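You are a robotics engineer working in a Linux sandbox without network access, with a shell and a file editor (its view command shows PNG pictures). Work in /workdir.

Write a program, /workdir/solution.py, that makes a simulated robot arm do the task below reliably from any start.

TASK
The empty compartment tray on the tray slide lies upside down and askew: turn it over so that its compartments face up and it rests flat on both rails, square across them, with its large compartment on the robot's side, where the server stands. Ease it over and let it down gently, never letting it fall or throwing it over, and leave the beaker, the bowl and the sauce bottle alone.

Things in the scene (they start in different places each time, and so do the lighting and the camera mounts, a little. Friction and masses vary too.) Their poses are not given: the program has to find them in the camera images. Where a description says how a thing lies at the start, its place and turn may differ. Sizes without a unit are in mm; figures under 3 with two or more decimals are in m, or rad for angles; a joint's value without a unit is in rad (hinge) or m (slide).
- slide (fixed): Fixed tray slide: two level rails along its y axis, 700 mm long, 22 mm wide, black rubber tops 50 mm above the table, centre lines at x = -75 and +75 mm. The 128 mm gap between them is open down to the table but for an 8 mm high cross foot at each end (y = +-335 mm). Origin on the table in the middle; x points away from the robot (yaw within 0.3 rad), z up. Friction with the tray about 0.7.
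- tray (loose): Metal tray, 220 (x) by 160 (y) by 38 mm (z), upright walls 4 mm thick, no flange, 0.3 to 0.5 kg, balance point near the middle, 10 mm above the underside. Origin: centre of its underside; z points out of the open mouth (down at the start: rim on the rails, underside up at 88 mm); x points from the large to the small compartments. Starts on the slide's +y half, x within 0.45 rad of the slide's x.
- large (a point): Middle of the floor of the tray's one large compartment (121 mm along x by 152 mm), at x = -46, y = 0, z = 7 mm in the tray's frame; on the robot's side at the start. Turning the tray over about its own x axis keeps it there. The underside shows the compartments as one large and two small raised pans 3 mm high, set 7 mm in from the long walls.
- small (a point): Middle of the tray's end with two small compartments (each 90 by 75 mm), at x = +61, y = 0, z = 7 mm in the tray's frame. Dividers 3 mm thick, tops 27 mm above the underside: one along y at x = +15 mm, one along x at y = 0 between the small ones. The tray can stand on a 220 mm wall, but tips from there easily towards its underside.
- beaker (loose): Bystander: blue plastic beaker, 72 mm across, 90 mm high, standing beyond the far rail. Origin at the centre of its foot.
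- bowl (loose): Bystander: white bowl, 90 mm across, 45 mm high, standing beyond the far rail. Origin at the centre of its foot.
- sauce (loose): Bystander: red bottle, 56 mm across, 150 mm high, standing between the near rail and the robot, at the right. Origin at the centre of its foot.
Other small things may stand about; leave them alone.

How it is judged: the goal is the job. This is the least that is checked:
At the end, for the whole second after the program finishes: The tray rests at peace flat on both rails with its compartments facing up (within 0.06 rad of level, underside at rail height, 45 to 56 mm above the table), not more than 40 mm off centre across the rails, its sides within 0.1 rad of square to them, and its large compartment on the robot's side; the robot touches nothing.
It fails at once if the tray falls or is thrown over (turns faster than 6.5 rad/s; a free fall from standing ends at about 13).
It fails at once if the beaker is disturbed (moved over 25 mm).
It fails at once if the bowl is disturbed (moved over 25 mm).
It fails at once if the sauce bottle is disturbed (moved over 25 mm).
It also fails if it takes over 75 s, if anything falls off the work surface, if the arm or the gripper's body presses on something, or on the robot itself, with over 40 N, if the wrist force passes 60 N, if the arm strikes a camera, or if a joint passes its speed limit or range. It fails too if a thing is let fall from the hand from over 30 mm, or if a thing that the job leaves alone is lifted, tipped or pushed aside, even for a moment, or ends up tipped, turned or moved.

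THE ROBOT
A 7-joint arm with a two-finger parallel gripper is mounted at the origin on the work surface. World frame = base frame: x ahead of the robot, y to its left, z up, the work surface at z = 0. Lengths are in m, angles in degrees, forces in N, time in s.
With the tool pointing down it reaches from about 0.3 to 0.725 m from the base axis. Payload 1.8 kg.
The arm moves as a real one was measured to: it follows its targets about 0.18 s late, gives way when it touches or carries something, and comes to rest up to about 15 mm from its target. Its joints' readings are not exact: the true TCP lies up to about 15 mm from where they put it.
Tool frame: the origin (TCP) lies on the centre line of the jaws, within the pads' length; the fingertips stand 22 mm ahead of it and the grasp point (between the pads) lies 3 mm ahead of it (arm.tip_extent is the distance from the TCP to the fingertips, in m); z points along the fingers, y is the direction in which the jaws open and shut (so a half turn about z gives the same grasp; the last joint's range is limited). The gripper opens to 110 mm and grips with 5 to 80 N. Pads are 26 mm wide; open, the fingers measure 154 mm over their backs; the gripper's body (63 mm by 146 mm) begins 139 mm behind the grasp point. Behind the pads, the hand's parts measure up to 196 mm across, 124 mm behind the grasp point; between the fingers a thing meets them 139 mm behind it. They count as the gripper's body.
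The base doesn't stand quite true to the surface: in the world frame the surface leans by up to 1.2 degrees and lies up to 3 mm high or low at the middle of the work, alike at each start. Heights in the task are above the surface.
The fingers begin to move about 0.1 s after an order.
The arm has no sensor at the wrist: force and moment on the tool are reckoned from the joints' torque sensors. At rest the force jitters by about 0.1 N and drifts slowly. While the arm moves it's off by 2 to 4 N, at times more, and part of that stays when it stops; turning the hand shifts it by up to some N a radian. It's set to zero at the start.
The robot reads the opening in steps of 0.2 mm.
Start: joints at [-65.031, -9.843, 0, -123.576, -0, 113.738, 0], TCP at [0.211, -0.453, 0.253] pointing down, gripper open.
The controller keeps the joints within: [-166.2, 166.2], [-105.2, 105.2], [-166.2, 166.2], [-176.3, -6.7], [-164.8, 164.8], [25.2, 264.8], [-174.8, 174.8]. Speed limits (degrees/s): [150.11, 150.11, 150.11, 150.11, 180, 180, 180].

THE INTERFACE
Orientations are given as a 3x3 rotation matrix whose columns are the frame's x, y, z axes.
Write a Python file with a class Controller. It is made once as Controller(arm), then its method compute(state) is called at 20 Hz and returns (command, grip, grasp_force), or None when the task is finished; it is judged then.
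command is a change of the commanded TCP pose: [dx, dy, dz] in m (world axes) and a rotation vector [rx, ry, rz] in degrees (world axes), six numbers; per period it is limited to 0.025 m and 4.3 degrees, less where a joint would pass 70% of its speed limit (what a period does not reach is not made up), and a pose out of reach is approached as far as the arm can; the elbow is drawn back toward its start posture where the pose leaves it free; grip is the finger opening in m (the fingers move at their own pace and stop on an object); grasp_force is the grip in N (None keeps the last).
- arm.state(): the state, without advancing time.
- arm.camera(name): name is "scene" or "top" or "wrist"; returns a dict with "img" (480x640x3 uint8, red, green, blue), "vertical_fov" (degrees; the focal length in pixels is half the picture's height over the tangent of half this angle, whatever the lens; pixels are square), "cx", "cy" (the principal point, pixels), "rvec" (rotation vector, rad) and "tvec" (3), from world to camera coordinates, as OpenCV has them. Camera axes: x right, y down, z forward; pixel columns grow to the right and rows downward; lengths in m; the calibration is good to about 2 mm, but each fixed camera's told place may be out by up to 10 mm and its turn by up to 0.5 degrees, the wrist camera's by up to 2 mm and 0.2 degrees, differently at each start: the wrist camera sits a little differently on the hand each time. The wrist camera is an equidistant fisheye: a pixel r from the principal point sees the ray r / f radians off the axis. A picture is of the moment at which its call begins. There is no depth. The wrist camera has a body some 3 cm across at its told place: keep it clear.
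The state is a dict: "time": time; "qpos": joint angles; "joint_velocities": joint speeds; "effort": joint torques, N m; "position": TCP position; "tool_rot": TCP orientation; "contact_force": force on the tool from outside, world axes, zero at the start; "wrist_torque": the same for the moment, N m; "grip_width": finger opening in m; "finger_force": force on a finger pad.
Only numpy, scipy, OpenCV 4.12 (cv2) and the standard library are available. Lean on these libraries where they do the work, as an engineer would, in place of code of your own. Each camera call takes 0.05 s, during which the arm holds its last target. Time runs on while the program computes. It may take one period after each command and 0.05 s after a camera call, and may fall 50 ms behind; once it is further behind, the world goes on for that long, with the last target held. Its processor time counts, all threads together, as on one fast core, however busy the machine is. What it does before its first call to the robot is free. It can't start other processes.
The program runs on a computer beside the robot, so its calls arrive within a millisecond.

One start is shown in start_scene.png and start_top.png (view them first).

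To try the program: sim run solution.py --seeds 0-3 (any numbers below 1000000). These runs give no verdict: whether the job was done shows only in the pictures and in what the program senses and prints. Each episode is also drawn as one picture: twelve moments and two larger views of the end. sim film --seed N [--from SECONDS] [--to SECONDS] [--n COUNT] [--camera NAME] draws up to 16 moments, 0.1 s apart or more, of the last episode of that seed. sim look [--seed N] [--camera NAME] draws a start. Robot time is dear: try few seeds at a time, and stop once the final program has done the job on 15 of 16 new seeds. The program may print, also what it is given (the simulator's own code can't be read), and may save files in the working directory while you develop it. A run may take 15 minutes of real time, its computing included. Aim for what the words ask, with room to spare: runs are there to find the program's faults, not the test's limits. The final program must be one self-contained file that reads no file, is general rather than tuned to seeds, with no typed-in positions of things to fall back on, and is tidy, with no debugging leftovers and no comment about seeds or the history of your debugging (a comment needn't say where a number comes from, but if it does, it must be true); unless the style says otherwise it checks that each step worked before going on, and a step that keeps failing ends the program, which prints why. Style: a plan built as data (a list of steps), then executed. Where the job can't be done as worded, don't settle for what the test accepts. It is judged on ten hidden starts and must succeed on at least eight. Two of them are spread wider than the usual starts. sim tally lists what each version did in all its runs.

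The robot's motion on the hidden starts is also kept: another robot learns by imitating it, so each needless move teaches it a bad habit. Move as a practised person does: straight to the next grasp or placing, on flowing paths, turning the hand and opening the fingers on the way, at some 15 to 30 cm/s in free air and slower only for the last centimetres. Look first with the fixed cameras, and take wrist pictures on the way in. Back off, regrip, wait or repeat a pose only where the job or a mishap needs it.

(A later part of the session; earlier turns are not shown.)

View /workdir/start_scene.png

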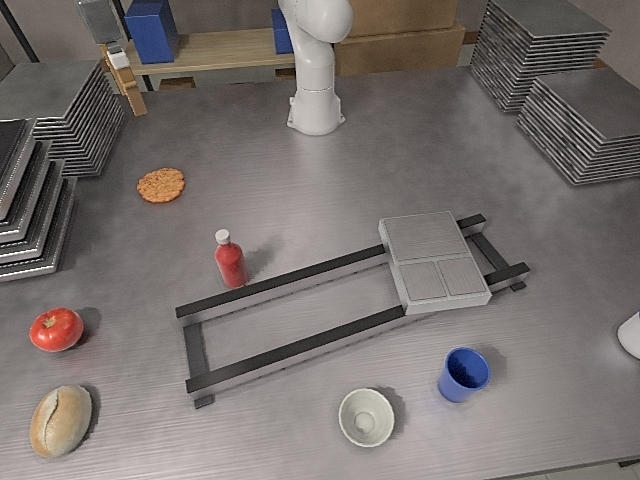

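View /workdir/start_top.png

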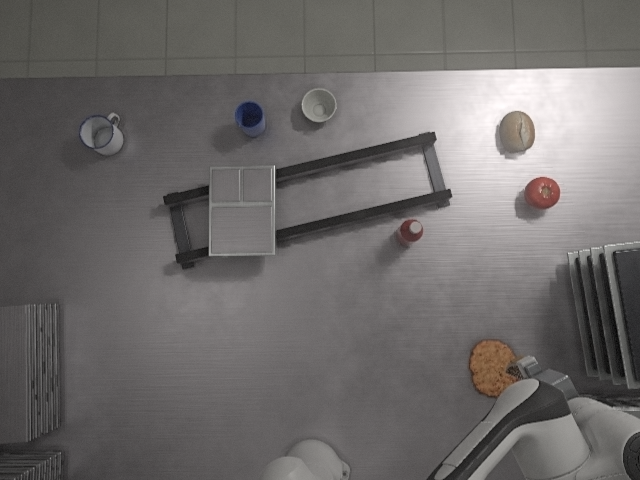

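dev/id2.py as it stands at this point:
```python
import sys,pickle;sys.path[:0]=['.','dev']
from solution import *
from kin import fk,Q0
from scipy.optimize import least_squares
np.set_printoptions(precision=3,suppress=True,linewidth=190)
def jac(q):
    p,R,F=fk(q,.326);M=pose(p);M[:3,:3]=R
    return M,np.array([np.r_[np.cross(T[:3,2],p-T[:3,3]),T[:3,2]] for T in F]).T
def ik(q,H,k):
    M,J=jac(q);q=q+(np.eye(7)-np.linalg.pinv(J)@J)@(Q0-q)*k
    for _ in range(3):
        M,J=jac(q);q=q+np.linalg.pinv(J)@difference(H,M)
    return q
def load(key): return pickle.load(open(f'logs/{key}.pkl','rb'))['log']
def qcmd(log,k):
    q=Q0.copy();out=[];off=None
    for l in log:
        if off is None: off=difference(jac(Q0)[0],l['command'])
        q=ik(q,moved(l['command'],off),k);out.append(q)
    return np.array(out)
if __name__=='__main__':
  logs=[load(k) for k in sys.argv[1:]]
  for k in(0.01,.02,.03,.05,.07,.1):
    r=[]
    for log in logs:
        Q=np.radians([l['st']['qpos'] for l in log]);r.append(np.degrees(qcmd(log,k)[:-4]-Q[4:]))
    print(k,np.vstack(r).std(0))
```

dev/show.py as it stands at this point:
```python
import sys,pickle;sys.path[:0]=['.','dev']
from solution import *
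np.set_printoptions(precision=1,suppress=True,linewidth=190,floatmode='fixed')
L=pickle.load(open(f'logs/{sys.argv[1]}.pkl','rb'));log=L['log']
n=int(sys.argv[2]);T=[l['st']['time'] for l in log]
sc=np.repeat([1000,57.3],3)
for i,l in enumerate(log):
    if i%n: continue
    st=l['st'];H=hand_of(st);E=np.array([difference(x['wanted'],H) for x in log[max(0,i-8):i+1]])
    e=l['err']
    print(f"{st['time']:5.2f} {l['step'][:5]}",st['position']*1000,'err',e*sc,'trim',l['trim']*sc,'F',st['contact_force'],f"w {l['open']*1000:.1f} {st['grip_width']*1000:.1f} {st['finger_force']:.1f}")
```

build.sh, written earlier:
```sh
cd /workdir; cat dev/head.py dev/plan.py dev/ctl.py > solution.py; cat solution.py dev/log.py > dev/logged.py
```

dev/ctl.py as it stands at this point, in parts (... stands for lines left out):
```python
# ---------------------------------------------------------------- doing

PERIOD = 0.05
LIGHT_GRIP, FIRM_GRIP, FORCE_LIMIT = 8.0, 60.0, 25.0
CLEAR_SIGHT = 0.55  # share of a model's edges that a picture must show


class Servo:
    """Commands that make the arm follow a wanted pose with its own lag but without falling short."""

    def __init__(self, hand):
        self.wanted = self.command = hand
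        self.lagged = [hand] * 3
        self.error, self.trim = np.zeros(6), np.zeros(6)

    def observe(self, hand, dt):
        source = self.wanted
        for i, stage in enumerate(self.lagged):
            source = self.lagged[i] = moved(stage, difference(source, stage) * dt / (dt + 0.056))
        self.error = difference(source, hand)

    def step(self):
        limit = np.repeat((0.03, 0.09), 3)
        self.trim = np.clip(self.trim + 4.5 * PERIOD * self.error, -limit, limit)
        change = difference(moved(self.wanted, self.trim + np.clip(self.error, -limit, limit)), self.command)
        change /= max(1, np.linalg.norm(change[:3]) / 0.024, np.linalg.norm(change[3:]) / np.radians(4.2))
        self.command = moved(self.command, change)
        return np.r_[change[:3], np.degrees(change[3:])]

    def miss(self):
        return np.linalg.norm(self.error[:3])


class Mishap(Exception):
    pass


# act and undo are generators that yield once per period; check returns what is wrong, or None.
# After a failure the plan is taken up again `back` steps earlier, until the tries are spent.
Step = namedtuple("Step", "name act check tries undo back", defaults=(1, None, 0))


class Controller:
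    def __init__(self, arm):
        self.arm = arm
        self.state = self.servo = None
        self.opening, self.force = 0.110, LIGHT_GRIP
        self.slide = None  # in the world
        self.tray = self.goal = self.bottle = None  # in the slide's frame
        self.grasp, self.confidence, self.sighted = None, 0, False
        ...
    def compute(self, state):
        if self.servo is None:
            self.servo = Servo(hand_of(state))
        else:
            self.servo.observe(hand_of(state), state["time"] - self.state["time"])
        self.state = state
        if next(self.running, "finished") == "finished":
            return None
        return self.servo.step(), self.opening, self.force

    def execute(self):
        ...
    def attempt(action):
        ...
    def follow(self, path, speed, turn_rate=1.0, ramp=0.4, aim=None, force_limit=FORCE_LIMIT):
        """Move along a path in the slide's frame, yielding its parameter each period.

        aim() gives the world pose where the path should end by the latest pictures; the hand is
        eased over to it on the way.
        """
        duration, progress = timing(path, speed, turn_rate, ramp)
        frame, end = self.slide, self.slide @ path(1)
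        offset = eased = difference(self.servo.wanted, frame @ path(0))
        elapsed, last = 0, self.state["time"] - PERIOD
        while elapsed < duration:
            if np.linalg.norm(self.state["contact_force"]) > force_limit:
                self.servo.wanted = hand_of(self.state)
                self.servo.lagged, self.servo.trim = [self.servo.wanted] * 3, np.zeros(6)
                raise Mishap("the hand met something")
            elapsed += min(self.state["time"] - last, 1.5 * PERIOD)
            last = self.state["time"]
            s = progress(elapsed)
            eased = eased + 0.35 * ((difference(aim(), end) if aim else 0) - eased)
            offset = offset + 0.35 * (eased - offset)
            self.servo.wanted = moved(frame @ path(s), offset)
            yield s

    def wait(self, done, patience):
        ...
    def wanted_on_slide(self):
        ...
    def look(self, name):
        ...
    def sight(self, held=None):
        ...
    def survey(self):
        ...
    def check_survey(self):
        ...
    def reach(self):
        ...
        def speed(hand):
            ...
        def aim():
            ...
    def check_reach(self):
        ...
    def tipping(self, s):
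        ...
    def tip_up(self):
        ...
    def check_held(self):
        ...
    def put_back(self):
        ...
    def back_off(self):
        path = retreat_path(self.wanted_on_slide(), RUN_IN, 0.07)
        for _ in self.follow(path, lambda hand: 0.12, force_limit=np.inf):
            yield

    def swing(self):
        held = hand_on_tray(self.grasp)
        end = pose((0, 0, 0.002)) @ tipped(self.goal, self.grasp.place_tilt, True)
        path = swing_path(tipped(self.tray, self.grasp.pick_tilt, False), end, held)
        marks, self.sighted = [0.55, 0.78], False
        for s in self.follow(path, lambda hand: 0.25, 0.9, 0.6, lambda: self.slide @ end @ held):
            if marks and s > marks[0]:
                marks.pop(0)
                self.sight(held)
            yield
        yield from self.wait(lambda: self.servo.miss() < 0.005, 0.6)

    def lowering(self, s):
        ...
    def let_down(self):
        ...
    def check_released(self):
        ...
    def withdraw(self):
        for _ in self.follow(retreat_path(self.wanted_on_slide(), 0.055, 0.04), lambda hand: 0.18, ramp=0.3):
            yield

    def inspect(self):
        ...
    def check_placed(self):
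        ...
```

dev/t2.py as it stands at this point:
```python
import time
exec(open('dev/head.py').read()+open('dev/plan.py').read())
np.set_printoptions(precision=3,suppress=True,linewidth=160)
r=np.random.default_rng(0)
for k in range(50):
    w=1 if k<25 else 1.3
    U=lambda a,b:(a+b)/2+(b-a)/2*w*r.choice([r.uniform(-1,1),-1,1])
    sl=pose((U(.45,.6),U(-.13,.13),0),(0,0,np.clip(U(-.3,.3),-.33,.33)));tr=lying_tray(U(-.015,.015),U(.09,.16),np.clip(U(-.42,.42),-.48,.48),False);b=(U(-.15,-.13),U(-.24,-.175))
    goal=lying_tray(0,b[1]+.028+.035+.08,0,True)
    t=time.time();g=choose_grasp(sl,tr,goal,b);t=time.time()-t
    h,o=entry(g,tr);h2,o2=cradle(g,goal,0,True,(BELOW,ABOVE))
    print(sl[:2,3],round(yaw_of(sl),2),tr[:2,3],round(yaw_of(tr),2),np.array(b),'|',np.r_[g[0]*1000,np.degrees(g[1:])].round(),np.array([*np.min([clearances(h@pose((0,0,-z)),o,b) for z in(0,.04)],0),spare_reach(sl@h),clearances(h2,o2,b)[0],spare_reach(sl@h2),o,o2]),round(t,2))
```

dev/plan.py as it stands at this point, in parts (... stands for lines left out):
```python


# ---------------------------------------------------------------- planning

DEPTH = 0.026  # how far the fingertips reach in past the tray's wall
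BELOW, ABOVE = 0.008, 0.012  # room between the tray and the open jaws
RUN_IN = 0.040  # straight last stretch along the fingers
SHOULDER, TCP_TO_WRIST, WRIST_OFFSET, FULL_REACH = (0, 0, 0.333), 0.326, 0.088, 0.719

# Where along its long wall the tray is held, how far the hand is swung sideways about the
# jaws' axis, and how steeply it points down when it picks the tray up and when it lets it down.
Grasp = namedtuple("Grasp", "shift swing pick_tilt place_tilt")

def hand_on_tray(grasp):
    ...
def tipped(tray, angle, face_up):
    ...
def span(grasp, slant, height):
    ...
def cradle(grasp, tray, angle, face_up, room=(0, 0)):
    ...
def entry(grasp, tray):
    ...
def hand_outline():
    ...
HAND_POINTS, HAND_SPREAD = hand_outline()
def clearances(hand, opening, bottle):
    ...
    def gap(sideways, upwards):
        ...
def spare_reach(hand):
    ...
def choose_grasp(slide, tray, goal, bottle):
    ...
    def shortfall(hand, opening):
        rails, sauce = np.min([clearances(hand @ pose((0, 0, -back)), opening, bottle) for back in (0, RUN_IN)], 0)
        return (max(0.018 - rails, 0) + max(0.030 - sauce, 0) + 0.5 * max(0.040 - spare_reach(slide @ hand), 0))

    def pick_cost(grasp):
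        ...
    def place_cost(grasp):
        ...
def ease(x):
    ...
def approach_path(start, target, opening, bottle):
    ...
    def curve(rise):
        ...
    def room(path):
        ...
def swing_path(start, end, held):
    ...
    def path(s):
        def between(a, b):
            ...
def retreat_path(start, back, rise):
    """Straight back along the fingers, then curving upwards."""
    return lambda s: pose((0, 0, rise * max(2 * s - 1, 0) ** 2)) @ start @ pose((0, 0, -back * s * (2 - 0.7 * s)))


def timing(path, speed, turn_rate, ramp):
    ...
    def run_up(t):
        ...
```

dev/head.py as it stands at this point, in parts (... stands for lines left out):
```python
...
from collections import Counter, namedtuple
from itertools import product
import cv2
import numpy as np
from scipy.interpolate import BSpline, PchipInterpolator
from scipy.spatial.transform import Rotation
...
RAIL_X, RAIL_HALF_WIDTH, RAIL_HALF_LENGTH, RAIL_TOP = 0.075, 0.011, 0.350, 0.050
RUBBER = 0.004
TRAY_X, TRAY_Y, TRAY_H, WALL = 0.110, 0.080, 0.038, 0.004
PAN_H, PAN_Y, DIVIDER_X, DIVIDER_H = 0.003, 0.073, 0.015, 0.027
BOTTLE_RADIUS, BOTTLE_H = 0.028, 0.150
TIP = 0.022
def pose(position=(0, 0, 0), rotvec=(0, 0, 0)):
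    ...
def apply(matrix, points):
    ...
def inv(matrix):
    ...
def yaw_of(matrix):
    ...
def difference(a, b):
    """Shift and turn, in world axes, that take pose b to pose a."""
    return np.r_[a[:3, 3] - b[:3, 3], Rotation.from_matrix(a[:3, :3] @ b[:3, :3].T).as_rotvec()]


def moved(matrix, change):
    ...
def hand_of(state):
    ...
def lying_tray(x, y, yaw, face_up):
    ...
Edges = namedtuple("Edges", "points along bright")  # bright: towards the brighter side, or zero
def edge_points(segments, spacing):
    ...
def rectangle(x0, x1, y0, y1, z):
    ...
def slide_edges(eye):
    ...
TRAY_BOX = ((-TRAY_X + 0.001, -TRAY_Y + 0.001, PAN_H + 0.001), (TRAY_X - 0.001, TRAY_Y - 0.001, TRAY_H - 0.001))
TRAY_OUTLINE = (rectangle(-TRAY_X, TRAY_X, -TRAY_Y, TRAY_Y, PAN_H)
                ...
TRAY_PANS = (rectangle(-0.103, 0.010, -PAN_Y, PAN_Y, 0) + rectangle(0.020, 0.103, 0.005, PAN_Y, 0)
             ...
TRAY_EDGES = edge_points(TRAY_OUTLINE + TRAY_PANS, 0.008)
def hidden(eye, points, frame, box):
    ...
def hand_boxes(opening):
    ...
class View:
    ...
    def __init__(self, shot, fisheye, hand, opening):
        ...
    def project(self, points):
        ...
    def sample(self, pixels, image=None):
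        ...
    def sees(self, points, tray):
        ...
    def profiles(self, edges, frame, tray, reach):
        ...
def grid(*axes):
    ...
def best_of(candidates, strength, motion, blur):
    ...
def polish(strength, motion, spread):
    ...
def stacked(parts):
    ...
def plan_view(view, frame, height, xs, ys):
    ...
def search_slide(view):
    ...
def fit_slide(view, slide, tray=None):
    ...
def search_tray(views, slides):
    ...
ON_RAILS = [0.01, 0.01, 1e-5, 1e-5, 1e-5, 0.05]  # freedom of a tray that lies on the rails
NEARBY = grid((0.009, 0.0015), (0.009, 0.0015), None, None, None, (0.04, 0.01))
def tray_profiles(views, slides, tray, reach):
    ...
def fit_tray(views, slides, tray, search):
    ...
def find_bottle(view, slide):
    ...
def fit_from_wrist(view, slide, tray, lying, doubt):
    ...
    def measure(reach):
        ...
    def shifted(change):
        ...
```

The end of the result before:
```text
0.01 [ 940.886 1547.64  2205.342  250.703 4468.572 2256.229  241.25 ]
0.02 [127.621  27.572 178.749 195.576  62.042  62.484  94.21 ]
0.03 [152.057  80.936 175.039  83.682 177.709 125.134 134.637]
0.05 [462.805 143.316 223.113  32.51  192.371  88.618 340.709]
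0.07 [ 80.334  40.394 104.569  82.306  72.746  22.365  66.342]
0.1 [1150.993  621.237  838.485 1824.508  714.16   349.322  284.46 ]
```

```bash
cd /workdir; sed -i "s/^def load(key).*/def load(key): return [l for l in pickle.load(open(f'logs\/{key}.pkl','rb'))['log'] if l['step'][:3] not in('wit','see')]/" dev/id2.py; python3 dev/id2.py -0.0657 -0.0370; python3 - <<'E'
import sys;sys.path[:0]=['.','dev']
from id2 import *
log=pickle.load(open('logs/-0.0370.pkl','rb'))['log'];Q=qcmd(log[:-25],.03)
for i in range(0,len(log),8):print(round(log[i]['st']['time'],2),log[i]['st']['qpos'].round(1),np.degrees(Q[min(max(i-4,0),len(Q)-1)]).round(1), round(spare_reach(log[i]['wanted']),3))
E
```

```text
0.01 [6.402 2.349 8.003 2.523 5.807 4.705 3.144]
0.02 [6.555 2.233 7.465 2.523 5.188 4.545 3.018]
0.03 [6.829 2.148 7.339 2.515 4.732 4.449 2.928]
0.05 [7.282 2.068 7.475 2.502 4.232 4.402 2.836]
0.07 [7.568 2.05  7.668 2.493 4.001 4.42  2.793]
0.1 [7.821 2.059 7.88  2.483 3.839 4.457 2.758]
0.0 [ -65.    -9.9    0.  -123.5    0.   113.7   -0. ] [ -65.    -9.8    0.  -123.6    0.   113.7    0. ] 0.239
0.61 [ -64.7   -9.9    0.1 -123.5    0.2  113.5   -0. ] [ -64.6  -10.6    0.3 -124.1    0.9  113.3   -0.1] 0.251
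1.01 [ -59.5  -16.4    2.8 -127.7    8.3  109.7    0. ] [ -59.8  -20.3    2.9 -131.6   10.   110.1   -0.4] 0.274
1.41 [ -53.3  -20.1    4.1 -132.5   17.8  109.4    0. ] [ -53.9  -21.2    5.5 -134.    20.1  110.    -0.1] 0.295
1.81 [ -45.4  -22.3    5.6 -135.9   27.5  111.7    0.6] [ -48.   -24.9    8.  -139.1   30.8  113.2   -0.8] 0.314
2.21 [ -35.2  -19.3    6.9 -138.2   39.2  118.4   -2.7] [ -40.3  -18.3   11.6 -138.6   43.2  118.9   -7.1] 0.327
2.66 [ -25.5   -9.1    7.6 -138.3   56.3  126.9  -16.1] [ -34.2   -8.8   15.8 -138.    58.7  126.5  -18.8] 0.325
3.11 [ -23.3    8.1    7.3 -133.    72.1  128.6  -38.3] [ -34.2   11.6   18.3 -130.5   72.8  130.2  -41.4] 0.314
3.56 [ -20.5   13.5    8.8 -131.4   77.5  132.6  -43.1] [ -33.6   15.9   22.9 -130.2   77.3  136.4  -44.9] 0.302
3.96 [ -19.4   20.4    9.8 -128.2   79.9  134.8  -45.7] [ -33.4   23.5   25.7 -126.8   78.   140.7  -46.7] 0.296
4.36 [ -18.6   19.8   10.2 -127.3   80.3  135.7  -45.7] [ -35.4   20.9   27.4 -128.8   77.8  140.9  -44.8] 0.296
4.76 [ -18.7   19.8   10.1 -128.3   80.4  135.7  -45.5] [ -36.3   21.3   29.  -128.9   77.3  141.   -43.7] 0.297
5.16 [ -18.7   16.3   10.2 -128.3   78.5  135.   -41.4] [ -37.8   15.2   30.1 -129.8   74.   137.8  -37.6] 0.298
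5.56 [ -17.6   11.4   10.2 -128.7   75.5  133.7  -35.1] [ -37.6   10.7   31.4 -130.8   72.   136.5  -32. ] 0.292
5.96 [ -16.6   10.    10.2 -128.7   74.7  133.7  -32.6] [ -37.3   10.3   31.9 -129.    71.   136.7  -29.7] 0.292
6.36 [ -16.2   10.     9.9 -128.3   74.   133.7  -32. ] [ -37.5   11.1   31.9 -128.2   69.6  137.3  -29.3] 0.285
6.76 [ -13.     6.5    9.1 -124.7   54.1  135.6  -12.7] [ -34.4    4.9   31.2 -125.2   49.6  137.7   -7. ] 0.233
7.16 [  -9.     4.9    8.3 -114.8   26.   126.    11.4] [ -30.7    7.8   30.9 -110.9   20.6  124.5   17.2] 0.161
7.56 [ -2.4  12.7   7.7 -98.2   3.  111.4  25.3] [-20.8  17.5  29.8 -92.7  -5.8 108.2  31.9] 0.109
8.01 [  7.5  22.3   5.5 -84.3 -16.2  96.7  32.4] [ -6.6  27.7  25.7 -78.1 -27.5  90.9  38.5] 0.074
8.46 [ 18.3  36.2   0.3 -73.3 -29.2  86.2  37.6] [  7.7  39.6  17.7 -68.  -41.7  78.6  42.2] 0.049
8.86 [ 26.2  48.7  -5.2 -63.7 -34.8  79.   39.8] [ 17.7  52.1  10.3 -58.1 -47.3  72.2  43.1] 0.041
9.26 [ 26.8  50.1  -8.1 -62.8 -34.7  78.7  39.2] [ 17.4  49.8   7.8 -61.9 -44.8  74.2  41.2] 0.039
9.66 [ 29.1  51.9  -8.6 -62.6 -33.1  79.4  38.9] [ 20.1  53.3   6.3 -60.  -43.1  75.1  42.2] 0.032
10.06 [ 29.5  56.7 -10.4 -58.2 -30.8  79.9  39.5] [ 22.3  58.4   4.  -54.4 -41.2  75.6  43.8] 0.028
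10.46 [ 30.7  59.9 -11.9 -57.5 -29.6  81.4  40.8] [ 22.7  60.5   2.1 -55.  -39.6  78.1  44.9] 0.027
10.86 [ 31.2  60.6 -12.4 -57.2 -28.2  82.5  40.8] [ 22.6  60.7   1.9 -55.1 -39.   78.9  45. ] 0.018
11.26 [ 32.3  68.1 -16.5 -41.1 -24.   72.2  37.6] [ 22.6  60.7   1.9 -55.1 -39.   78.9  45. ] -0.011
```

```bash
cd /workdir; cat > dev/id3.py <<'E'
import sys;sys.path[:0]=['.','dev']
from id2 import *
from scipy import signal,ndimage
logs=[load(k) for k in sys.argv[1:]];D=[]
for log in logs:
    T=np.array([l['st']['time'] for l in log]);U=np.array([l['command'][:3,3] for l in log]);Y=np.array([l['st']['position'] for l in log])
    F=np.array([jac(np.radians(l['st']['qpos']))[1][:3]*np.tanh(np.radians(l['st']['joint_velocities'])/.015) for l in log]);D.append((T,U-U[0],Y-U[0],F))
def res(p,fr):
    A=[];b=[]
    for T,U,Y,F in D:
        t=np.arange(0,T[-1]+.01,.005);u=U[np.maximum(np.searchsorted(T,t-p[0],'right')-1,0)]
        n,d,_=signal.cont2discrete(([1],[p[2],p[1],1]),.005,'bilinear');f=lambda x:signal.lfilter(n[0],d,x,axis=0)
        i=np.rint(T/.005).astype(int);e=f(u)[i]-Y;Ff=f(F[np.maximum(np.searchsorted(T,t,'right')-1,0)])[i]
        hp=lambda x:x-ndimage.gaussian_filter1d(x,20,axis=0)
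        A.append(hp(Ff).reshape(-1,7));b.append(hp(e).ravel())
    A=np.vstack(A);b=np.concatenate(b);x=np.linalg.lstsq(A,b)[0]*fr
    return (b-A@x).std()*1000,np.degrees(x)
for fr in(0,1):
  R=sorted((res((a,b,c),fr)[0],a,b,c) for a in np.arange(0,.13,.02) for b in np.arange(.08,.25,.02) for c in(.004,.008,.012,.016,.02,.025))
  print(np.array(R[:5]),res(R[0][1:],fr)[1])
E
python3 dev/id3.py -0.0657 -0.0370
```

```text
[[3.763 0.08  0.14  0.012]
 [3.768 0.06  0.16  0.016]
 [3.799 0.1   0.12  0.008]
 [3.805 0.04  0.18  0.02 ]
 [3.809 0.08  0.14  0.016]] [-0.  0.  0.  0.  0.  0. -0.]
[[3.105 0.08  0.14  0.012]
 [3.121 0.1   0.12  0.008]
 [3.124 0.06  0.14  0.016]
 [3.125 0.08  0.12  0.012]
 [3.128 0.06  0.14  0.012]] [-0.197  0.241  0.031  0.61   0.763  0.317 -0.   ]
```

View /workdir/pics/part_0_4.png

```bash
cd /workdir; python3 - <<'E'
c=open('dev/ctl.py').read()
a=c.index('class Servo');b=c.index('class Mishap')
c=c[:a]+'''class Servo:
    """Makes the arm follow a wanted pose with its own lag, but without falling short of it.

    A model of the lag tells where the commands so far should have brought the hand; whatever is
    missing from that (friction, load) is added to the wanted pose.
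    """

    DELAY, DECAY, RING = 0.08, 5.8, 7.0  # the arm's step response, fitted to its recorded motion

    def __init__(self, hand):
        self.wanted = self.aimed = self.command = hand
        self.moves = deque(maxlen=24)  # time, change of the command, change of the wanted pose
        self.error, self.trim = np.zeros(6), np.zeros(6)

    def observe(self, hand, now):
        to_come = np.zeros((2, 6))
        for time, changes in self.moves:
            t = max(now - time - self.DELAY, 0)
            ring = np.cos(self.RING * t) + self.DECAY / self.RING * np.sin(self.RING * t)
            to_come += changes * np.exp(-self.DECAY * t) * ring
        limit = np.repeat((0.04, 0.1), 3)
        shortfall = np.clip(difference(moved(self.command, -to_come[0]), hand), -limit, limit)
        self.trim += 0.7 * (shortfall - self.trim)
        self.error = difference(moved(self.aimed, -to_come[1]), hand)

    def step(self, now):
        change = difference(moved(self.wanted, self.trim), self.command)
        change /= max(1, np.linalg.norm(change[:3]) / 0.024, np.linalg.norm(change[3:]) / np.radians(4.2))
        self.moves.append((now, np.array([change, difference(self.wanted, self.aimed)])))
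        self.command, self.aimed = moved(self.command, change), self.wanted
        return np.r_[change[:3], np.degrees(change[3:])]

    def miss(self):
        return np.linalg.norm(self.error[:3])


'''+c[b:]
c=c.replace('''        else:
            self.servo.observe(hand_of(state), state["time"] - self.state["time"])
''','''        self.servo.observe(hand_of(state), state["time"])
''').replace('self.servo.step(),','self.servo.step(self.arm.state()["time"]),')
c=c.replace('''                self.servo.wanted = hand_of(self.state)
                self.servo.lagged, self.servo.trim = [self.servo.wanted] * 3, np.zeros(6)
''','''                self.servo.wanted = moved(hand_of(self.state), -self.servo.trim)
''')
c=c.replace('pose((0, 0, 0.002)) @ tipped','pose((0, 0, 0.004)) @ tipped')
c=c.replace('''        for _ in self.follow(retreat_path(self.wanted_on_slide(), 0.055, 0.04), lambda hand: 0.18, ramp=0.3):
            yield
''','''        for _ in self.follow(retreat_path(self.wanted_on_slide(), RUN_OUT, 0.015), lambda hand: 0.14, ramp=0.3):
            yield
        yield from self.wait(lambda: np.abs(self.state["joint_velocities"]).max() < 12, 0.5)
''').replace('RUN_IN, 0.07)','RUN_OUT, 0.08)')
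open('dev/ctl.py','w').write(c)
p=open('dev/plan.py').read()
p=p.replace('RUN_IN = 0.040  # straight last stretch along the fingers','RUN_IN, RUN_OUT = 0.040, 0.055  # straight stretches along the fingers').replace('-back * s * (2 - 0.7 * s)','-back * s * (1.8 - 0.8 * s)')
p=p.replace('0.040 - spare_reach(slide @ hand)','0.025 - spare_reach(slide @ hand @ pose((0, 0, -RUN_OUT)))')
open('dev/plan.py','w').write(p)
h=open('dev/head.py').read()
h=h.replace('Rotation.from_matrix(a[:3, :3] @ b[:3, :3].T).as_rotvec()','Rotation.from_matrix(a[:3, :3] @ b[:3, :3].T).as_rotvec()')
open('dev/head.py','w').write(h)
E
sh dev/build.sh; sim run dev/logged.py --seeds 7; python3 dev/show.py $(basename $(ls -t logs/*|head -1) .pkl) 2
```

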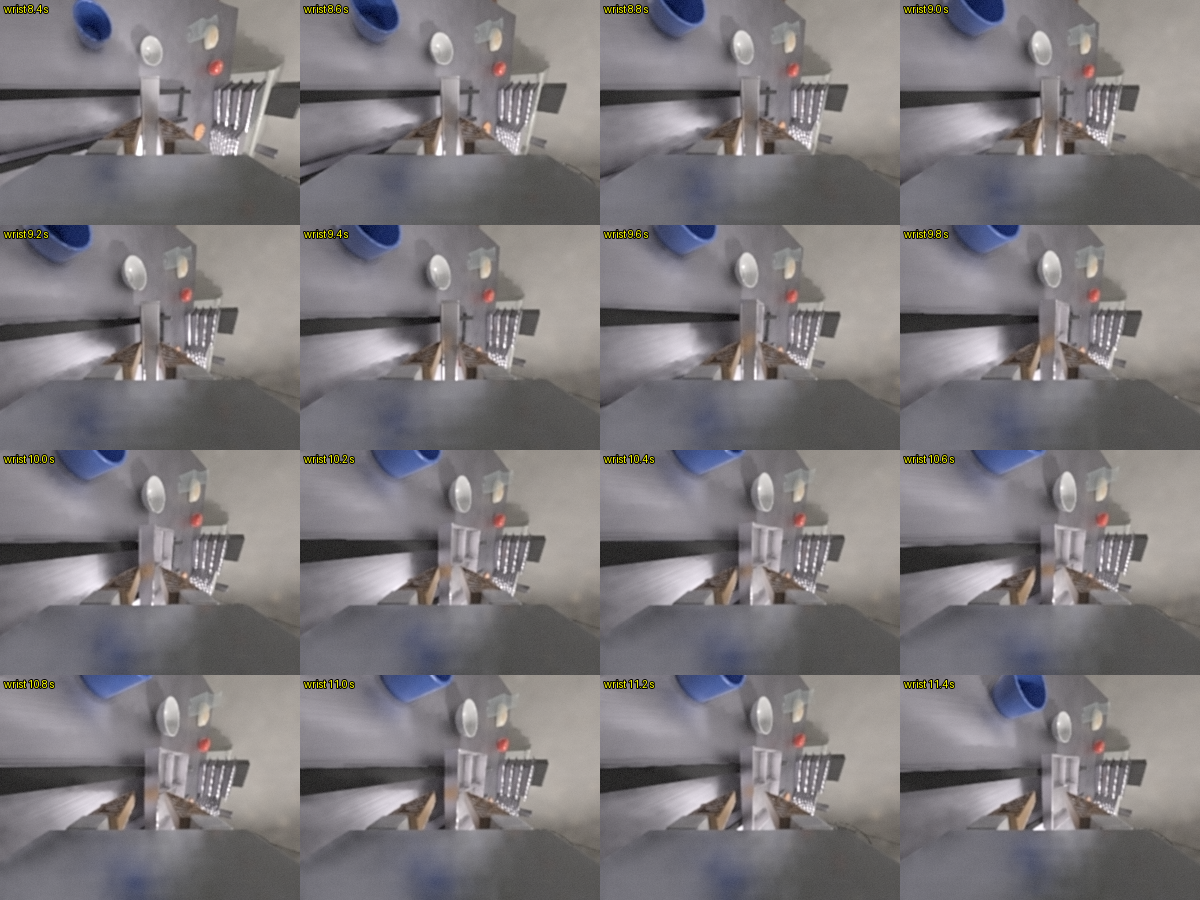

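```text
seed 7: stopped at 0.00 s: the program stopped with an error, or used up its computing time (0.0 s)
  peaks (forces smoothed over 0.04 s; joint_speed as a share of its limit): {'wrist_N': 0.0, 'joint_speed': 0.0}
  printed:
    Traceback (most recent call last):
      File "/workdir/dev/logged.py", line 833, in compute
        r=_C.compute(s,st)
      File "/workdir/dev/logged.py", line 615, in compute
        self.servo = Servo(hand_of(state))
                     ~~~~~^^^^^^^^^^^^^^^^
      File "/workdir/dev/logged.py", line 560, in __init__
        self.moves = deque(maxlen=24)  # time, change of the command, change of the wanted pose
                     ^^^^^
    NameError: name 'deque' is not defined
1 run
 0.00 find  [ 211.2 -453.6  254.0] err [0.0 0.0 0.0 0.0 0.0 0.0] trim [0.0 0.0 0.0 0.0 0.0 0.0] F [0.0 0.0 0.0] w 110.0 110.6 0.0
 0.31 reach [ 211.2 -453.7  254.0] err [ 0.0  0.0  0.0  0.0 -0.0  0.0] trim [ 0.0  0.0  0.0  0.0 -0.0  0.0] F [ 0.2 -0.1  0.2] w 88.5 110.6 0.0
 0.41 reach [ 211.2 -453.6  254.0] err [ 0.5  0.6  0.1  0.0 -0.0  0.0] trim [ 0.1  0.2  0.0  0.0 -0.0  0.0] F [ 0.2 -0.1  0.0] w 88.5 100.9 0.0
 0.51 reach [ 211.7 -453.4  254.0] err [ 2.5  3.7  0.6  0.2 -0.2  0.1] trim [ 1.0  1.4  0.2  0.1 -0.1  0.1] F [-0.3  0.3  0.3] w 88.5 90.0 0.0
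 0.61 reach [ 215.4 -450.5  254.0] err [ 4.9  9.1  2.0  0.5 -0.7  0.2] trim [ 3.0  4.9  1.0  0.3 -0.3  0.1] F [ 0.1 -0.1  0.0] w 88.5 88.6 0.0
 0.71 reach [ 228.3 -438.1  255.1] err [ 2.5 10.8  2.9  0.2 -0.7  0.2] trim [ 4.6  9.8  2.2  0.4 -0.7  0.2] F [-0.8 -0.9 -1.0] w 88.5 88.6 0.0
 0.81 reach [ 249.2 -415.0  258.8] err [-4.7  6.2  1.8 -0.4 -0.3 -0.0] trim [ 3.3 13.2  3.2  0.3 -0.9  0.2] F [ 1.3 -1.1 -0.4] w 88.5 88.5 0.0
 0.91 reach [ 269.5 -387.3  264.7] err [-9.5 -0.6 -1.5 -0.4  0.0 -0.6] trim [-0.6 13.7  2.9  0.1 -0.9  0.0] F [ 2.3 -0.3 -0.3] w 88.5 88.5 0.0
 1.01 reach [ 282.9 -361.7  270.3] err [-6.5 -4.1 -4.7  0.1 -0.1 -0.9] trim [-4.1 12.1  1.1  0.1 -0.9 -0.3] F [2.0 1.0 0.2] w 88.5 88.5 0.0
 1.11 reach [ 291.9 -340.4  272.9] err [ 1.2 -2.8 -5.2  0.6 -0.1 -0.4] trim [-4.4 10.6 -1.3  0.3 -0.9 -0.6] F [ 0.2 -0.8 -0.3] w 88.5 88.5 0.0
 1.21 reach [ 303.6 -320.6  271.8] err [ 6.4  0.1 -2.4  0.5  0.0  0.3] trim [-2.0 10.3 -2.7  0.5 -0.9 -0.5] F [-1.0  0.9 -0.3] w 88.5 88.5 0.0
 1.31 reach [ 321.9 -298.5  269.1] err [ 5.1  0.9  1.6 -0.1  0.1  0.5] trim [ 0.7 10.7 -2.4  0.5 -0.9 -0.3] F [ 0.7 -0.5 -1.6] w 88.5 88.5 0.0
 1.41 reach [ 344.1 -273.4  268.1] err [-0.2 -1.4  3.5 -0.4 -0.0 -0.2] trim [ 1.2 10.4 -1.0  0.4 -0.9 -0.3] F [ 1.5 -0.4 -1.3] w 88.5 88.5 0.0
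 1.51 reach [ 365.5 -247.9  269.5] err [-4.6 -4.0  2.4 -0.4 -0.3 -1.0] trim [-0.5  8.9  0.3  0.2 -1.0 -0.7] F [ 2.7  0.7 -2.6] w 88.5 88.5 0.0
 1.61 reach [ 382.4 -225.2  272.0] err [-4.7 -3.9 -0.2 -0.2 -0.4 -0.9] trim [-2.7  7.0  0.5  0.1 -1.2 -1.1] F [ 2.7 -1.0 -1.7] w 88.5 88.5 0.0
 1.71 reach [ 395.5 -205.3  273.4] err [-0.9 -1.0 -2.4  0.0 -0.2 -0.2] trim [-3.6  6.2 -0.3  0.1 -1.3 -1.3] F [ 0.9 -0.6 -1.1] w 88.5 88.5 0.0
 1.81 reach [ 408.3 -185.0  272.4] err [ 3.1  1.5 -2.7  0.1 -0.0  0.7] trim [-2.6  6.7 -1.6  0.1 -1.3 -1.1] F [-0.9 -0.9 -1.3] w 88.5 88.5 0.0
 1.91 reach [ 424.0 -161.4  269.2] err [ 4.2  0.5 -1.6 -0.0 -0.1  1.2] trim [-0.7  7.1 -2.4  0.1 -1.3 -0.6] F [ 0.0 -0.5 -1.8] w 88.5 88.5 0.0
 2.01 reach [ 441.8 -134.8  266.0] err [ 3.0 -3.6 -1.2  0.1 -0.1  0.8] trim [ 0.8  6.0 -3.0  0.1 -1.4 -0.2] F [ 1.4 -1.5 -2.2] w 88.5 88.5 0.0
 2.11 reach [ 460.3 -109.4  263.1] err [ 1.1 -6.5 -1.8  0.3 -0.1  0.2] trim [ 1.5  3.3 -3.7  0.3 -1.5 -0.0] F [ 1.5 -0.2 -2.9] w 88.5 88.5 0.0
 2.21 reach [477.5 -88.6 259.2] err [ 0.3 -5.1 -2.5  0.2 -0.0  0.0] trim [ 1.7  0.7 -4.8  0.4 -1.5 -0.0] F [ 1.7 -0.3 -1.2] w 88.5 88.5 0.0
 2.31 reach [493.4 -71.3 253.0] err [ 0.6 -0.4 -1.9 -0.0  0.0  0.2] trim [ 1.9 -0.0 -5.8  0.4 -1.5  0.0] F [ 1.0 -0.4 -1.2] w 88.5 88.5 0.0
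 2.41 reach [508.6 -53.1 244.5] err [ 1.3  2.9 -0.5 -0.2  0.0  0.3] trim [ 2.4  1.0 -6.2  0.3 -1.5  0.2] F [ 1.0 -1.7 -2.7] w 88.5 88.5 0.0
 2.51 reach [523.7 -31.2 234.7] err [ 1.7  2.0  0.6 -0.2 -0.0  0.2] trim [ 3.2  2.1 -6.0  0.2 -1.5  0.3] F [ 1.1 -0.3 -3.5] w 88.5 88.5 0.0
 2.66 reach [541.8   2.9 217.0] err [ 2.9 -6.0  3.6 -0.1 -0.4 -0.1] trim [ 4.0 -0.2 -4.6  0.1 -1.5  0.2] F [ 1.8 -1.1 -2.3] w 88.5 88.5 0.0
 2.76 reach [550.7  19.5 206.0] err [ 7.1 -7.0  0.7  0.3 -0.6 -0.2] trim [ 6.9 -3.3 -3.7  0.3 -1.8  0.2] F [ 2.5  0.7 -2.5] w 88.5 88.5 0.0
 2.86 reach [562.4  30.3 194.7] err [ 7.0 -5.9 -5.2  0.1 -0.1 -0.1] trim [10.2 -6.1 -5.4  0.3 -1.9  0.1] F [ 1.7 -0.4 -3.1] w 88.5 88.5 0.0
 3.01 reach [580.6  33.6 165.6] err [ 0.4  0.9 -1.7 -0.5  0.6 -0.1] trim [11.5 -6.8 -7.3  0.2 -1.8  0.1] F [ 2.2 -1.8 -2.9] w 88.5 88.5 0.0
 3.11 reach [587.2  32.2 140.7] err [-1.2  6.5  6.6 -0.5  0.1 -0.1] trim [11.0 -4.5 -5.2 -0.0 -1.7  0.1] F [ 3.3 -1.2 -3.6] w 88.5 88.5 0.0
 3.26 reach [590.2  37.4 111.4] err [ 0.5  6.4 14.5 -0.1 -0.5 -0.1] trim [11.0 -1.2  0.3 -0.2 -1.8  0.0] F [ 3.8 -1.5 -5.4] w 88.5 88.5 0.0
 3.36 reach [591.8  46.6 104.8] err [ 1.9  1.3  8.9 -0.0 -0.4 -0.3] trim [11.7 -0.0  5.2 -0.2 -2.1 -0.1] F [ 2.7 -1.7 -5.5] w 88.5 88.5 0.0
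 3.46 reach [596.3  56.2 106.2] err [ 0.6 -3.0 -2.7  0.0  0.2 -0.3] trim [12.2 -1.0  5.4 -0.2 -2.0 -0.3] F [ 3.3  0.1 -3.5] w 88.5 88.5 0.0
 3.56 reach [601.2  62.4 106.6] err [ -1.2  -3.5 -11.3   0.2   0.6  -0.1] trim [11.8 -2.6  1.1 -0.1 -1.8 -0.3] F [ 3.4 -0.1 -2.3] w 88.5 88.5 0.0
 3.66 reach [603.9  64.6  99.3] err [ -0.8  -0.3 -10.5   0.3   0.5   0.0] trim [11.3 -3.2 -4.0  0.0 -1.5 -0.3] F [ 3.4  0.8 -2.2] w 88.5 88.5 0.0
 3.76 reach [604.5  66.1  85.3] err [ 1.5  3.4 -1.9  0.2  0.0  0.1] trim [11.7 -2.0 -6.0  0.1 -1.5 -0.3] F [ 2.1  0.4 -3.4] w 88.5 88.5 0.0
 3.86 reach [605.8  70.2  71.2] err [ 2.9  4.0  7.6 -0.1 -0.4 -0.0] trim [12.9 -0.2 -3.5  0.1 -1.6 -0.3] F [ 2.2 -1.5 -6.1] w 88.5 88.5 0.0
 3.96 reach [609.4  77.0  63.8] err [ 1.4  1.0 11.5 -0.3 -0.4 -0.2] trim [13.8  0.7  1.4 -0.0 -1.8 -0.4] F [ 1.4 -1.0 -4.8] w 88.5 88.5 0.1
 4.06 reach [614.8  83.3  65.7] err [-2.5 -2.8  7.2 -0.1  0.0 -0.4] trim [13.2 -0.1  5.3 -0.1 -1.9 -0.5] F [ 2.6  0.1 -4.0] w 88.5 88.5 0.0
 4.16 reach [619.6  85.9  71.5] err [-6.5 -4.0  0.2  0.3  0.8 -0.7] trim [10.7 -1.9  6.2 -0.1 -1.6 -0.8] F [ 2.4 -0.5 -3.4] w 88.5 88.5 0.0
 4.26 reach [621.5  84.4  75.4] err [-8.0 -1.8 -4.4  0.4  1.2 -0.6] trim [ 7.2 -3.1  4.6  0.1 -1.1 -1.1] F [ 3.4 -1.0 -3.3] w 88.5 88.5 0.0
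 4.36 reach [621.1  81.4  74.8] err [-7.5  1.4 -4.0  0.5  1.1 -0.3] trim [ 3.7 -2.8  2.6  0.3 -0.6 -1.3] F [ 3.5 -1.3 -3.0] w 88.5 88.5 0.0
 4.46 reach [617.3  79.8  71.4] err [-3.6  3.2 -0.7  0.4  0.6 -0.0] trim [ 1.5 -1.5  1.9  0.5 -0.2 -1.3] F [ 2.6 -1.0 -3.5] w 88.5 88.5 0.0
 4.56 tip t [613.4  80.4  68.4] err [ 0.4  2.5  2.3  0.3  0.2 -0.0] trim [ 1.3 -0.2  2.6  0.7 -0.1 -1.3] F [ 2.3 -0.0 -3.9] w 85.8 88.5 0.0
 4.66 tip t [612.5  80.8  67.7] err [ 1.4  2.4  3.2  0.3  0.1 -0.0] trim [ 1.9  0.8  4.0  0.8 -0.1 -1.3] F [ 3.1 -0.6 -2.9] w 80.3 87.9 0.0
 4.76 tip t [612.5  81.5  68.0] err [ 1.5  1.8  4.5  0.2 -0.0  0.0] trim [ 2.6  1.7  5.9  0.9 -0.1 -1.3] F [ 3.1 -0.9 -3.0] w 73.1 83.9 0.0
 4.86 tip t [613.3  82.5  70.1] err [ 0.8  0.9  6.2  0.1 -0.0  0.1] trim [ 3.1  2.2  8.5  1.0 -0.1 -1.3] F [ 3.0 -1.0 -4.4] w 66.6 78.4 0.0
 4.96 tip t [615.8  82.9  76.9] err [-1.6  0.3  6.1 -0.1  0.1  0.4] trim [ 2.7  2.4 11.3  1.0 -0.1 -1.1] F [ 1.6 -2.2 -6.2] w 60.6 71.6 0.9
 5.06 tip t [619.1  82.1  87.1] err [-4.6  1.4  4.8 -0.1  0.3  0.7] trim [ 0.9  2.9 13.7  0.9  0.0 -0.8] F [ 1.4 -1.5 -7.3] w 55.3 65.2 1.1
 5.16 tip t [620.9  82.7 100.6] err [-5.7  1.5  1.2 -0.0  0.4  0.5] trim [-1.6  3.6 14.7  0.9  0.2 -0.5] F [ 2.5 -1.9 -6.8] w 50.5 59.3 1.1
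 5.26 tip t [622.1  84.8 115.8] err [-5.7  1.0 -3.6 -0.1  0.5  0.1] trim [-4.2  4.1 13.6  0.9  0.4 -0.4] F [ 3.2 -2.2 -4.4] w 46.3 54.2 0.8
 5.36 tip t [623.4  87.9 129.1] err [-5.2  0.5 -6.6 -0.3  0.5  0.1] trim [-6.6  4.4 10.8  0.8  0.6 -0.4] F [ 3.3 -0.6 -6.1] w 42.5 49.5 0.8
 5.46 tip t [623.8  91.6 137.6] err [-3.4  0.2 -5.3 -0.3  0.4  0.2] trim [-8.4  4.5  8.2  0.6  0.8 -0.3] F [ 3.9 -2.3 -4.0] w 39.7 45.4 0.8
 5.56 tip t [623.3  95.8 142.8] err [-0.5 -0.3 -1.8 -0.3  0.1  0.1] trim [-8.9  4.4  7.0  0.5  0.9 -0.2] F [ 2.8 -1.2 -5.6] w 38.3 41.8 0.8
 5.66 tip t [622.9  99.3 146.8] err [ 2.0 -0.7  0.7 -0.2 -0.1 -0.0] trim [-8.3  4.2  7.1  0.4  0.9 -0.2] F [ 2.4 -1.6 -6.2] w 38.0 39.5 1.7
 5.76 tip t [623.0 102.3 150.7] err [ 3.2 -1.5  0.9 -0.2 -0.2 -0.1] trim [-6.9  3.6  7.5  0.4  0.8 -0.3] F [ 2.8 -1.1 -6.3] w 36.0 38.4 2.6
 5.86 tip t [623.6 104.1 154.0] err [ 3.4 -2.1 -0.3 -0.2 -0.2 -0.1] trim [-5.4  2.7  7.5  0.3  0.7 -0.3] F [ 4.7 -1.7 -5.2] w 32.0 38.0 1.9
 5.96 tip t [624.0 105.0 155.2] err [ 3.4 -2.5 -0.5 -0.2 -0.2 -0.1] trim [-3.8  1.6  7.3  0.2  0.7 -0.3] F [ 3.3 -0.5 -4.7] w 28.0 35.3 38.1
 6.06 swing [624.9 105.8 156.3] err [ 2.6 -3.1 -1.2 -0.3 -0.2 -0.0] trim [-2.6  0.2  6.8  0.1  0.6 -0.4] F [ 3.5  0.6 -5.5] w 0.0 34.6 59.8
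 6.16 swing [625.1 105.8 156.4] err [ 2.5 -3.0 -1.2 -0.3 -0.2  0.0] trim [-1.4 -1.2  6.3 -0.1  0.5 -0.4] F [ 3.6  0.2 -6.6] w 0.0 34.6 59.8
 6.26 swing [625.0 105.2 156.2] err [ 2.6 -2.5 -0.5 -0.4 -0.1 -0.0] trim [-0.3 -2.3  6.0 -0.2  0.4 -0.4] F [ 3.8  0.8 -4.4] w 0.0 34.6 59.8
 6.36 swing [625.3 104.8 156.5] err [ 2.3 -2.4  0.9 -0.6  0.1 -0.2] trim [ 0.8 -3.4  6.2 -0.5  0.4 -0.4] F [ 2.8 -0.8 -3.9] w 0.0 34.6 59.8
 6.46 swing [626.1 104.2 158.3] err [ 1.5 -2.7  2.8 -0.9  0.1 -0.4] trim [ 1.6 -4.6  7.2 -0.8  0.5 -0.6] F [ 3.7  2.1 -5.6] w 0.0 34.6 59.8
 6.56 swing [627.2 102.2 162.9] err [ 0.2 -2.1  4.3 -0.8 -0.1 -0.7] trim [ 1.8 -5.6  9.0 -1.2  0.5 -0.9] F [ 3.1  1.8 -4.9] w 0.0 34.6 59.8
 6.66 swing [627.8  98.3 171.1] err [-0.6 -0.2  4.5 -0.1 -0.2 -0.7] trim [ 1.6 -5.9 11.1 -1.4  0.4 -1.2] F [ 3.5  0.4 -6.8] w 0.0 34.6 59.8
 6.76 swing [626.7  93.5 182.2] err [ 0.3  2.2  3.3  0.8 -0.3 -0.5] trim [ 1.6 -5.2 12.7 -1.1  0.2 -1.5] F [ 3.9  0.1 -8.0] w 0.0 34.0 60.1
 6.86 swing [625.5  89.2 194.5] err [ 1.2  3.7  1.3  1.4  0.1 -0.1] trim [ 2.0 -3.7 13.6 -0.5  0.2 -1.6] F [ 2.0 -1.9 -8.5] w 0.0 33.6 60.6
 6.96 swing [624.3  88.3 207.0] err [ 2.2  1.7 -1.1  0.8  0.5  0.1] trim [ 2.9 -2.5 13.4 -0.1  0.4 -1.5] F [ 3.0 -2.8 -7.4] w 0.0 33.6 60.6
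 7.06 swing [621.6  88.8 218.0] err [ 4.5 -1.6 -2.8 -0.2  0.3 -0.1] trim [ 4.6 -2.9 12.3 -0.0  0.6 -1.5] F [ 4.1 -1.7 -6.6] w 0.0 33.6 60.6
 7.16 swing [618.6  86.0 227.3] err [ 7.2 -1.9 -3.9 -0.5 -0.2 -0.3] trim [ 7.6 -3.9 10.6 -0.3  0.5 -1.6] F [ 2.9 -0.5 -7.0] w 0.0 33.6 60.6
 7.26 swing [618.9  80.2 234.2] err [ 6.6  0.9 -3.8 -0.1 -0.3 -0.2] trim [10.7 -3.8  8.9 -0.4  0.4 -1.7] F [ 2.8 -1.9 -4.9] w 0.0 33.6 60.6
 7.36 swing [622.3  75.3 238.4] err [ 2.8  2.8 -2.6  0.1 -0.1  0.2] trim [12.4 -2.7  7.5 -0.3  0.3 -1.7] F [ 4.3 -1.4 -4.8] w 0.0 33.6 60.5
 7.46 swing [625.3  73.5 239.9] err [-0.6  1.4 -0.2 -0.2  0.0  0.3] trim [12.5 -1.9  7.2 -0.3  0.3 -1.6] F [ 3.8 -1.5 -5.5] w 0.0 33.6 60.5
 7.56 swing [625.5  73.3 239.7] err [-1.3 -1.5  2.4 -0.6 -0.2  0.1] trim [11.9 -2.2  8.0 -0.6  0.3 -1.5] F [ 3.2 -0.2 -4.2] w 0.0 33.6 60.5
 7.71 swing [623.5  71.5 239.4] err [ 0.1 -3.9  3.1 -0.5 -0.6 -0.0] trim [11.9 -3.7  9.4 -0.7 -0.0 -1.5] F [ 5.3  0.2 -4.2] w 0.0 33.6 60.4
 7.81 swing [623.7  67.4 239.9] err [ 0.3 -3.0  0.9 -0.9 -0.3  0.2] trim [12.0 -5.3 10.1 -1.1 -0.2 -1.5] F [ 4.6  0.1 -3.5] w 0.0 33.6 60.4
 7.91 swing [624.3  59.2 239.9] err [ 0.7  1.9 -2.3 -0.6 -0.0  0.2] trim [12.3 -5.0  9.4 -1.4 -0.2 -1.4] F [ 3.6  0.0 -1.5] w 0.0 33.6 60.4
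 8.01 swing [625.4  53.1 236.4] err [ 0.6  4.5 -3.8 -0.2 -0.1  0.1] trim [12.6 -3.1  7.8 -1.5 -0.3 -1.3] F [ 4.7 -0.7 -1.5] w 0.0 33.6 60.4
 8.16 swing [628.2  53.6 221.1] err [-1.2 -0.7  2.2 -0.0 -0.4  0.1] trim [12.4 -2.5  7.6 -1.6 -0.4 -1.3] F [ 5.0  0.8 -3.4] w 0.0 33.6 60.4
 8.26 swing [630.3  56.8 207.8] err [-3.0 -7.0  7.9 -0.9 -0.3  0.1] trim [11.2 -5.0 10.6 -1.9 -0.6 -1.2] F [ 4.9  2.4 -3.0] w 0.0 33.8 60.3
 8.36 swing [630.3  51.7 198.6] err [-2.8 -5.2  7.8 -1.0 -0.1  0.2] trim [ 9.9 -7.8 14.3 -2.4 -0.6 -1.1] F [ 5.4  1.8 -3.9] w 0.0 33.8 60.3
 8.46 swing [628.5  40.8 193.7] err [-0.8  2.5  2.3 -0.3 -0.2  0.3] trim [ 9.2 -7.6 16.0 -2.6 -0.7 -1.0] F [ 3.9  1.1 -2.6] w 0.0 33.8 60.3
 8.56 swing [626.9  32.9 188.1] err [ 0.6  7.3 -2.9  0.1 -0.3  0.4] trim [ 9.4 -4.7 15.2 -2.6 -0.8 -0.8] F [ 4.6 -0.8 -1.4] w 0.0 33.8 60.3
 8.66 swing [627.1  33.1 177.5] err [ 0.3  4.5 -2.4 -0.1 -0.2  0.4] trim [ 9.6 -2.1 13.9 -2.6 -0.9 -0.7] F [ 5.3  0.0 -1.4] w 0.0 33.8 60.3
 8.76 swing [628.0  38.0 164.5] err [-0.8 -2.5  2.4 -0.2 -0.0  0.3] trim [ 9.3 -2.5 14.5 -2.7 -1.0 -0.5] F [4.8 5.4 3.1] w 0.0 33.5 60.6
 8.86 swing [628.3  41.6 159.4] err [-1.2 -7.5  1.6  0.7  0.2 -0.0] trim [ 8.9 -5.4 15.3 -2.5 -0.9 -0.5] F [4.2 5.5 1.3] w 0.0 33.5 60.5
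 8.96 swing [629.0  41.6 156.8] err [-2.0 -8.3  0.6  1.0  0.5 -0.2] trim [ 8.0 -9.2 15.7 -2.0 -0.7 -0.6] F [4.4 5.9 0.6] w 0.0 33.5 60.5
 9.06 let t [629.9  34.8 157.7] err [-3.0 -1.9 -2.1  1.0  0.8  0.2] trim [  6.8 -11.0  15.2  -1.6  -0.4  -0.6] F [ 4.6  3.3 -3.2] w 38.0 33.6 60.3
 9.16 let t [631.1  25.1 159.8] err [-4.3  7.6 -5.1  1.1  1.0  1.0] trim [ 5.0 -8.6 13.1 -1.1  0.0 -0.2] F [ 4.9  2.1 -1.7] w 38.2 35.9 8.0
 9.26 let t [631.5  21.5 159.8] err [-4.5 11.5 -6.2  0.8  0.8  1.0] trim [ 3.0 -3.6 10.5 -0.7  0.4  0.3] F [5.8 1.4 1.3] w 38.6 37.8 0.8
 9.36 let t [630.9  26.6 157.8] err [-3.7  7.4 -6.3  0.4  0.5  0.6] trim [ 1.2  0.4  7.6 -0.5  0.7  0.6] F [5.4 0.4 0.5] w 39.4 38.4 0.9
 9.46 let t [628.8  36.8 153.3] err [-1.2 -0.6 -5.4 -0.0  0.2 -0.1] trim [ 0.4  1.0  5.1 -0.4  0.8  0.7] F [6.5 0.2 1.2] w 40.4 38.9 0.9
 9.56 let t [626.3  45.4 146.1] err [ 2.1 -6.1 -3.5 -0.1 -0.4 -0.7] trim [ 0.9 -1.3  3.2 -0.5  0.7  0.4] F [5.7 1.9 0.2] w 41.3 39.7 0.9
 9.66 let t [625.3  47.6 137.2] err [ 3.8 -4.9 -0.8  0.1 -0.8 -0.9] trim [ 2.5 -3.8  2.6 -0.4  0.4 -0.0] F [5.7 6.4 1.3] w 42.2 40.6 1.2
 9.76 let t [626.9  45.7 128.9] err [ 2.9  0.3  0.7  0.1 -0.8 -0.5] trim [ 4.0 -4.4  2.8 -0.4  0.0 -0.3] F [5.4 4.2 0.6] w 43.2 41.6 1.2
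 9.86 let t [629.8  43.4 122.6] err [ 0.6  5.8 -0.2  0.1 -0.5 -0.0] trim [ 4.6 -2.3  2.8 -0.3 -0.3 -0.4] F [4.7 1.9 0.9] w 44.1 42.5 1.1
 9.96 let t [631.8  45.2 116.3] err [-0.8  6.7 -1.3 -0.0 -0.4  0.2] trim [ 4.3  0.8  2.4 -0.3 -0.4 -0.3] F [5.9 0.3 0.3] w 45.8 43.5 0.8
10.06 let t [632.3  50.7 108.8] err [-0.9  3.4 -1.5 -0.2 -0.3  0.1] trim [ 3.9  2.8  1.7 -0.4 -0.6 -0.2] F [5.7 1.7 0.1] w 49.4 44.4 0.8
10.16 let t [632.1  57.7 100.2] err [-0.5 -1.9 -0.6 -0.1 -0.1 -0.2] trim [ 3.6  2.5  1.3 -0.5 -0.6 -0.3] F [4.6 2.3 1.1] w 53.4 46.7 0.9
10.26 let t [631.4  61.8  91.0] err [ 0.3 -5.2  0.6  0.1 -0.0 -0.4] trim [ 3.7  0.4  1.4 -0.4 -0.7 -0.5] F [4.2 3.4 2.7] w 58.3 50.5 0.3
10.36 let t [630.5  59.5  84.8] err [ 1.1 -2.5 -0.7  0.6 -0.1 -0.3] trim [ 4.1 -1.2  1.3 -0.2 -0.7 -0.6] F [4.4 2.9 1.7] w 62.7 54.4 0.0
10.46 let t [631.2  54.0  80.5] err [ 0.2  3.1 -2.8  0.8 -0.1  0.0] trim [ 4.4 -0.4  0.3  0.1 -0.7 -0.6] F [5.0 2.2 3.5] w 67.5 59.5 0.0
10.56 let t [632.7  51.8  75.7] err [-1.4  5.7 -2.6  0.4  0.1  0.2] trim [ 3.9  2.0 -1.0  0.4 -0.7 -0.6] F [5.7 1.9 1.0] w 69.1 64.1 0.0
10.66 withd [633.0  54.2  71.4] err [-1.6  3.6 -1.0 -0.1  0.1  0.2] trim [ 3.2  4.0 -1.6  0.4 -0.7 -0.5] F [5.5 2.1 1.5] w 69.1 67.9 0.0
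10.76 withd [632.1  58.0  69.4] err [-0.7  0.1 -0.1 -0.4 -0.0  0.0] trim [ 2.8  4.4 -1.7  0.2 -0.7 -0.4] F [3.6 1.7 1.9] w 69.1 69.0 0.0
10.86 withd [632.3  61.5  69.0] err [-0.4 -1.6  1.1 -0.3  0.1 -0.3] trim [ 2.6  3.8 -1.4  0.1 -0.7 -0.5] F [4.5 2.3 2.4] w 69.1 69.2 0.0
10.96 withd [633.7  64.2  71.3] err [-0.4  0.6  2.5 -0.1  0.4 -0.3] trim [ 2.4  3.7 -0.4 -0.0 -0.5 -0.7] F [5.5 1.9 0.7] w 69.1 69.2 0.0
11.06 withd [634.6  68.6  79.3] err [1.3 4.8 1.4 0.2 0.7 0.7] trim [ 2.8  5.4  0.4  0.0 -0.3 -0.5] F [4.4 1.1 0.6] w 69.1 69.2 0.0
11.16 withd [633.7  74.2  89.9] err [ 5.3 10.0  0.4  0.6  0.4  1.8] trim [4.5 9.2 0.5 0.3 0.0 0.2] F [6.6 4.7 4.6] w 69.1 69.2 0.0
11.26 withd [631.5  78.1  95.7] err [10.5 16.0  7.0  0.6 -0.5  2.5] trim [ 9.0 15.9  2.8  0.6 -0.2  1.3] F [ 4.0  1.1 -0.6] w 69.1 69.2 0.0
11.36 withd [641.7  89.4 105.8] err [ 2.7 12.3 11.4 -0.3  0.6  1.2] trim [11.3 22.1  7.7  0.6 -0.0  2.0] F [4.1 1.2 0.3] w 69.1 69.2 0.0
11.46 withd [648.4 104.9 126.7] err [-2.3  1.9  4.4 -0.9  1.8 -0.7] trim [10.5 24.2 10.8  0.2  0.6  1.9] F [6.4 1.3 2.1] w 69.1 69.2 0.0
11.56 see t [643.1 117.0 150.8] err [ 4.1 -7.3 -9.4 -0.6  1.7 -1.3] trim [11.3 21.8  8.1 -0.1  1.5  1.3] F [4.6 3.7 4.2] w 69.1 69.2 0.0
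```

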